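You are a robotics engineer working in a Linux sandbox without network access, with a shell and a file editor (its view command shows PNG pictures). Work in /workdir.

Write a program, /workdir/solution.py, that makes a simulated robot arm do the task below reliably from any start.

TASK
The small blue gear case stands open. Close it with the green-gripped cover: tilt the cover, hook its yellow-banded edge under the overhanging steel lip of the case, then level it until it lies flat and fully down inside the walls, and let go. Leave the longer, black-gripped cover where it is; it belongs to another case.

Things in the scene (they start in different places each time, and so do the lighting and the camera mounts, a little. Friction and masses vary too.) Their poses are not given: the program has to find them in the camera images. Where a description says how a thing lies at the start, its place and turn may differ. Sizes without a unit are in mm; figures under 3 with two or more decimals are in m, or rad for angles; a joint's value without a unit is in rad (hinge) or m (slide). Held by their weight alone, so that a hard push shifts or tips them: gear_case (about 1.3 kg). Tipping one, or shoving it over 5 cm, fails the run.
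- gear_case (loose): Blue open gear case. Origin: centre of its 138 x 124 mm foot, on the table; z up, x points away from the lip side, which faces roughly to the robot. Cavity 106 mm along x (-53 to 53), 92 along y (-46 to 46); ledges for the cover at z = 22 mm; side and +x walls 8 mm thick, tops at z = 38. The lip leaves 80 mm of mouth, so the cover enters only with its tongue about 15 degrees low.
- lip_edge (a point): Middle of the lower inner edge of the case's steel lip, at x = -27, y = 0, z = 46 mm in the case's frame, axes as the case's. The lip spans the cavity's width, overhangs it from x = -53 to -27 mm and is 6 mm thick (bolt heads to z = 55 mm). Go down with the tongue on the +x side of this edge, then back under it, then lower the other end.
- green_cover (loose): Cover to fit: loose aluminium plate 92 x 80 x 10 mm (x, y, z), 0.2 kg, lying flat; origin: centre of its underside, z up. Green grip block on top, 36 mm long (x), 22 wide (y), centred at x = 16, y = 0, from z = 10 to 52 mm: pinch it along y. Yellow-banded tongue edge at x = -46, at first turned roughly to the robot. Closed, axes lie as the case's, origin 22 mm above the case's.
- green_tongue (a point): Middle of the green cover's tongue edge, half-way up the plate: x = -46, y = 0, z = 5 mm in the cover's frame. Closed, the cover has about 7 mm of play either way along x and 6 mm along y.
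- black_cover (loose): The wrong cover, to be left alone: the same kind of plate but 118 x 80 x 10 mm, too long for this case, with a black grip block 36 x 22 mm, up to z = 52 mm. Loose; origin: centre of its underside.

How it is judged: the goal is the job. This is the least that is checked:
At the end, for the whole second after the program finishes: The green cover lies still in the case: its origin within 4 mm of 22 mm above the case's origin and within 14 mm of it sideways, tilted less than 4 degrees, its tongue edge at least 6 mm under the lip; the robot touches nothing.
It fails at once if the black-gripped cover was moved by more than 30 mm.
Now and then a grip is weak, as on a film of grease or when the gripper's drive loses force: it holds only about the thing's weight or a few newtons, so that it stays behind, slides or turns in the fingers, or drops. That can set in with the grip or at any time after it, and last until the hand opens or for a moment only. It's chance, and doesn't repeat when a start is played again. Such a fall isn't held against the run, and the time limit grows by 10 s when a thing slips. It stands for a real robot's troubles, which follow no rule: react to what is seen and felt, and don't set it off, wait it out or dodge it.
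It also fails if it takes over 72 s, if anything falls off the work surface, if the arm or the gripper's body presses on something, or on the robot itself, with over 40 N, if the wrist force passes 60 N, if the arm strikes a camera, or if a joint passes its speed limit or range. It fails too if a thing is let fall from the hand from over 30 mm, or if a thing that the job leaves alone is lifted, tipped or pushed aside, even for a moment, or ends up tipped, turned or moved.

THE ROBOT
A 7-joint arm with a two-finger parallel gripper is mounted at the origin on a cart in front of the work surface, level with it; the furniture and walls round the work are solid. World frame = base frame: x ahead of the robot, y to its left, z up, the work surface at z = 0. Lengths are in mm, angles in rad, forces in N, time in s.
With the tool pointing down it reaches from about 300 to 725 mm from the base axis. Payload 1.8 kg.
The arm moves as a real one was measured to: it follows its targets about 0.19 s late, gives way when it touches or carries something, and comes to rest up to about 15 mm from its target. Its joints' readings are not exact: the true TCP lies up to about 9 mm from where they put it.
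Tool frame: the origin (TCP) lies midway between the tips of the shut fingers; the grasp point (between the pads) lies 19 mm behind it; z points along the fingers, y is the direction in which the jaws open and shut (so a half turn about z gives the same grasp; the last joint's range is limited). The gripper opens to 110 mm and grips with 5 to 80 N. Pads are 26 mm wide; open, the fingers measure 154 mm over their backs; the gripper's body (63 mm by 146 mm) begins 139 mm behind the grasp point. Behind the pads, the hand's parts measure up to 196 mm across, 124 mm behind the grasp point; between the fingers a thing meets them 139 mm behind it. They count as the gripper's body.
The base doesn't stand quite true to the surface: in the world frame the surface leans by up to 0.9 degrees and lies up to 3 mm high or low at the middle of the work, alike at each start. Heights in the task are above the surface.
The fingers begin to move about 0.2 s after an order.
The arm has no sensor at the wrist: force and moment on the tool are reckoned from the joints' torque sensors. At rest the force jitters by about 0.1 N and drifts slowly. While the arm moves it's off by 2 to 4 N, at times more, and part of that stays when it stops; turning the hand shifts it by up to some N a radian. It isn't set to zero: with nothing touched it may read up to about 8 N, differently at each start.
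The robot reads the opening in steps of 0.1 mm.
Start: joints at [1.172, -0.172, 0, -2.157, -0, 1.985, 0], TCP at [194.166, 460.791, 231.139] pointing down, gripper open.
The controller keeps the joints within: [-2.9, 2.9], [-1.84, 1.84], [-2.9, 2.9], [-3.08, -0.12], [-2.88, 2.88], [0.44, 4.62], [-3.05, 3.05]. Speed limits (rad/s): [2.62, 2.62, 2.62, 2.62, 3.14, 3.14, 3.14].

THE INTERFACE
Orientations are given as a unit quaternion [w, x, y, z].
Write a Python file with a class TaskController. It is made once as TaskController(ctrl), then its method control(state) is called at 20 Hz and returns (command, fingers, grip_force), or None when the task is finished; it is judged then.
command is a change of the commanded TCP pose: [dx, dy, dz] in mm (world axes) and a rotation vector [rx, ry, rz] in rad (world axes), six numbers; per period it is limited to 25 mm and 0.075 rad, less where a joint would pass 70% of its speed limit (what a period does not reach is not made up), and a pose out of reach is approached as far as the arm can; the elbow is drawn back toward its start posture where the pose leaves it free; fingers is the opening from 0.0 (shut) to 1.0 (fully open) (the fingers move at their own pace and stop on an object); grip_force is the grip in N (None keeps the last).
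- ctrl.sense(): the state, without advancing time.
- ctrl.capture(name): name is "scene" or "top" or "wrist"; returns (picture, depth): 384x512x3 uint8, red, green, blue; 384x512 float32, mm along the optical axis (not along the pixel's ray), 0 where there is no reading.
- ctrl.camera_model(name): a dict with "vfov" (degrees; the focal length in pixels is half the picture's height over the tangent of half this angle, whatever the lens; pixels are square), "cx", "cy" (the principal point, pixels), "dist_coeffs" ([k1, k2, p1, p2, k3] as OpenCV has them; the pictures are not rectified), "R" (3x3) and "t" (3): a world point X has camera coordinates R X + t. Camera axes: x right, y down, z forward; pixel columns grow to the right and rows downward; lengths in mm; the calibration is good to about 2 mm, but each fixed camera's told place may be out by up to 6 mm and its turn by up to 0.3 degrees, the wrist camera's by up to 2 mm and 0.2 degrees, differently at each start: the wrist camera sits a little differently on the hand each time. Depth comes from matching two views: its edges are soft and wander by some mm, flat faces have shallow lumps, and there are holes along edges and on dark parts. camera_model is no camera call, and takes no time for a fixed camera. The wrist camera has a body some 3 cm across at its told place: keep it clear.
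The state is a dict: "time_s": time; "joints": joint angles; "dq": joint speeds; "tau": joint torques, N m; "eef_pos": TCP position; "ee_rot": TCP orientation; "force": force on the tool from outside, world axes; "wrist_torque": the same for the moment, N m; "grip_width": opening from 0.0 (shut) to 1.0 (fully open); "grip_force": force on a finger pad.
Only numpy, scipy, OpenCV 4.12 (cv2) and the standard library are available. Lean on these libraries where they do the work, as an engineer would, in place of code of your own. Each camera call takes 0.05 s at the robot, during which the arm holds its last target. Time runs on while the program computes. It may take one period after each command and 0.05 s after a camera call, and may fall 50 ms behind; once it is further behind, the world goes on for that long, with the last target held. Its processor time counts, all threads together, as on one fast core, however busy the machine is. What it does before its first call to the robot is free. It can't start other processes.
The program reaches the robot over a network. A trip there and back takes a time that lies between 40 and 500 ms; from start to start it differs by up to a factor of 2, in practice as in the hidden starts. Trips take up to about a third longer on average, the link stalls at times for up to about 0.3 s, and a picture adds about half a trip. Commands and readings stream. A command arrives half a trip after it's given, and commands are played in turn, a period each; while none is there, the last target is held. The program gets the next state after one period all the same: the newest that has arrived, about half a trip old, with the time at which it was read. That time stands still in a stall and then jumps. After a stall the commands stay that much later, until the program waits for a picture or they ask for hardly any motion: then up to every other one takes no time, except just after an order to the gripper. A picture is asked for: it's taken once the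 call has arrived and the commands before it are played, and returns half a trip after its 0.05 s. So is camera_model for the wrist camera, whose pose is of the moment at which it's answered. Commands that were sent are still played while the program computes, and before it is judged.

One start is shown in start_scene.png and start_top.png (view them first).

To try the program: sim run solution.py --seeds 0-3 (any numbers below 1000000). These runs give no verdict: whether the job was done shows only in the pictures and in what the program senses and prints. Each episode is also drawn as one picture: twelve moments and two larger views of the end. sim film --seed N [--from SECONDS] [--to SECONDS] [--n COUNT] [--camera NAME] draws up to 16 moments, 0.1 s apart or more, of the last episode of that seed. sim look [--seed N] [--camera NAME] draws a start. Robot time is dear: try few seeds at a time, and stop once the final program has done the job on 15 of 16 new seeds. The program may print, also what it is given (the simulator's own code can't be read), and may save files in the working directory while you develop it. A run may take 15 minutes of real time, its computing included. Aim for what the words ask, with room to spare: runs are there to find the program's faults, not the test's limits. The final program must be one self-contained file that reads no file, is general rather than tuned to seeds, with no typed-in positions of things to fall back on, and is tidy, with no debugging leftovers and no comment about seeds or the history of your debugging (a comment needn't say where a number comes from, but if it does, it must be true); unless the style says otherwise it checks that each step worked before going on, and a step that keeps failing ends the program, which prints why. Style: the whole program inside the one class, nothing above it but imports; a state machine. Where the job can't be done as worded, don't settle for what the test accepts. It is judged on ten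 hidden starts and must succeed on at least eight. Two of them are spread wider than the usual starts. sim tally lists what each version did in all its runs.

View /workdir/start_scene.png

View /workdir/start_top.png

```bash
cd /workdir; ls -la; sim --help; nproc; python3 -V; python3 -c "import matplotlib; print(matplotlib.__version__)"
```

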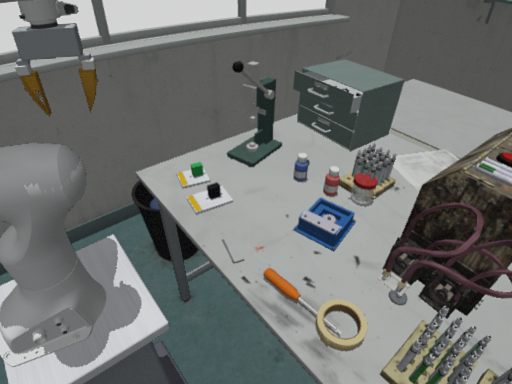

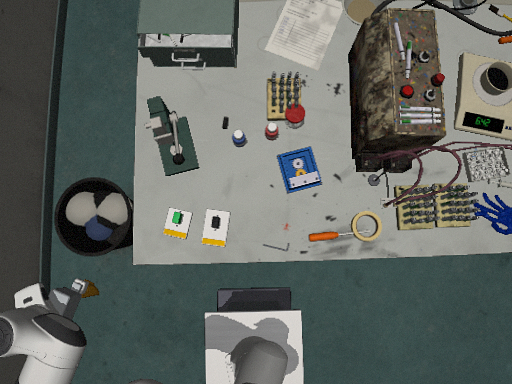

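```text
total 636
drwxr-xr-x  3 agent agent   4096 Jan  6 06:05 .
drwxr-xr-x 23 root  root    4096 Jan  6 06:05 ..
drwxr-xr-x  2 agent agent   4096 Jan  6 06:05 pics
-rw-r--r--  1 agent agent 289739 Jan  1  1970 start_scene.png
-rw-r--r--  1 agent agent 347146 Jan  1  1970 start_top.png
usage: sim [-h] {run,look,film,tally} ...

positional arguments:
  {run,look,film,tally}

options:
  -h, --help            show this help message and exit
4
Python 3.13.15
Traceback (most recent call last):
  File "<string>", line 1, in <module>
    import matplotlib; print(matplotlib.__version__)
    ^^^^^^^^^^^^^^^^^
ModuleNotFoundError: No module named 'matplotlib'
```

```bash
cd /workdir; for c in run look film tally; do sim $c --help; done; ls pics; sim look --seed 1; sim look --seed 2 --camera top; ls pics
```

```text
usage: sim run [-h] [--seeds SEEDS] [--film] program

positional arguments:
  program

options:
  -h, --help     show this help message and exit
  --seeds SEEDS
  --film
usage: sim look [-h] [--seed SEED] [--camera CAMERA]

options:
  -h, --help       show this help message and exit
  --seed SEED
  --camera CAMERA
usage: sim film [-h] [--seed SEED] [--from START] [--to STOP] [--n N]
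                [--camera CAMERA]

options:
  -h, --help       show this help message and exit
  --seed SEED
  --from START
  --to STOP
  --n N
  --camera CAMERA
usage: sim tally [-h] [program]

positional arguments:
  program

options:
  -h, --help  show this help message and exit
picture: /workdir/pics/look_1.png
picture: /workdir/pics/look_2.png
look_1.png
look_2.png
```

View /workdir/pics/look_1.png

View /workdir/pics/look_2.png

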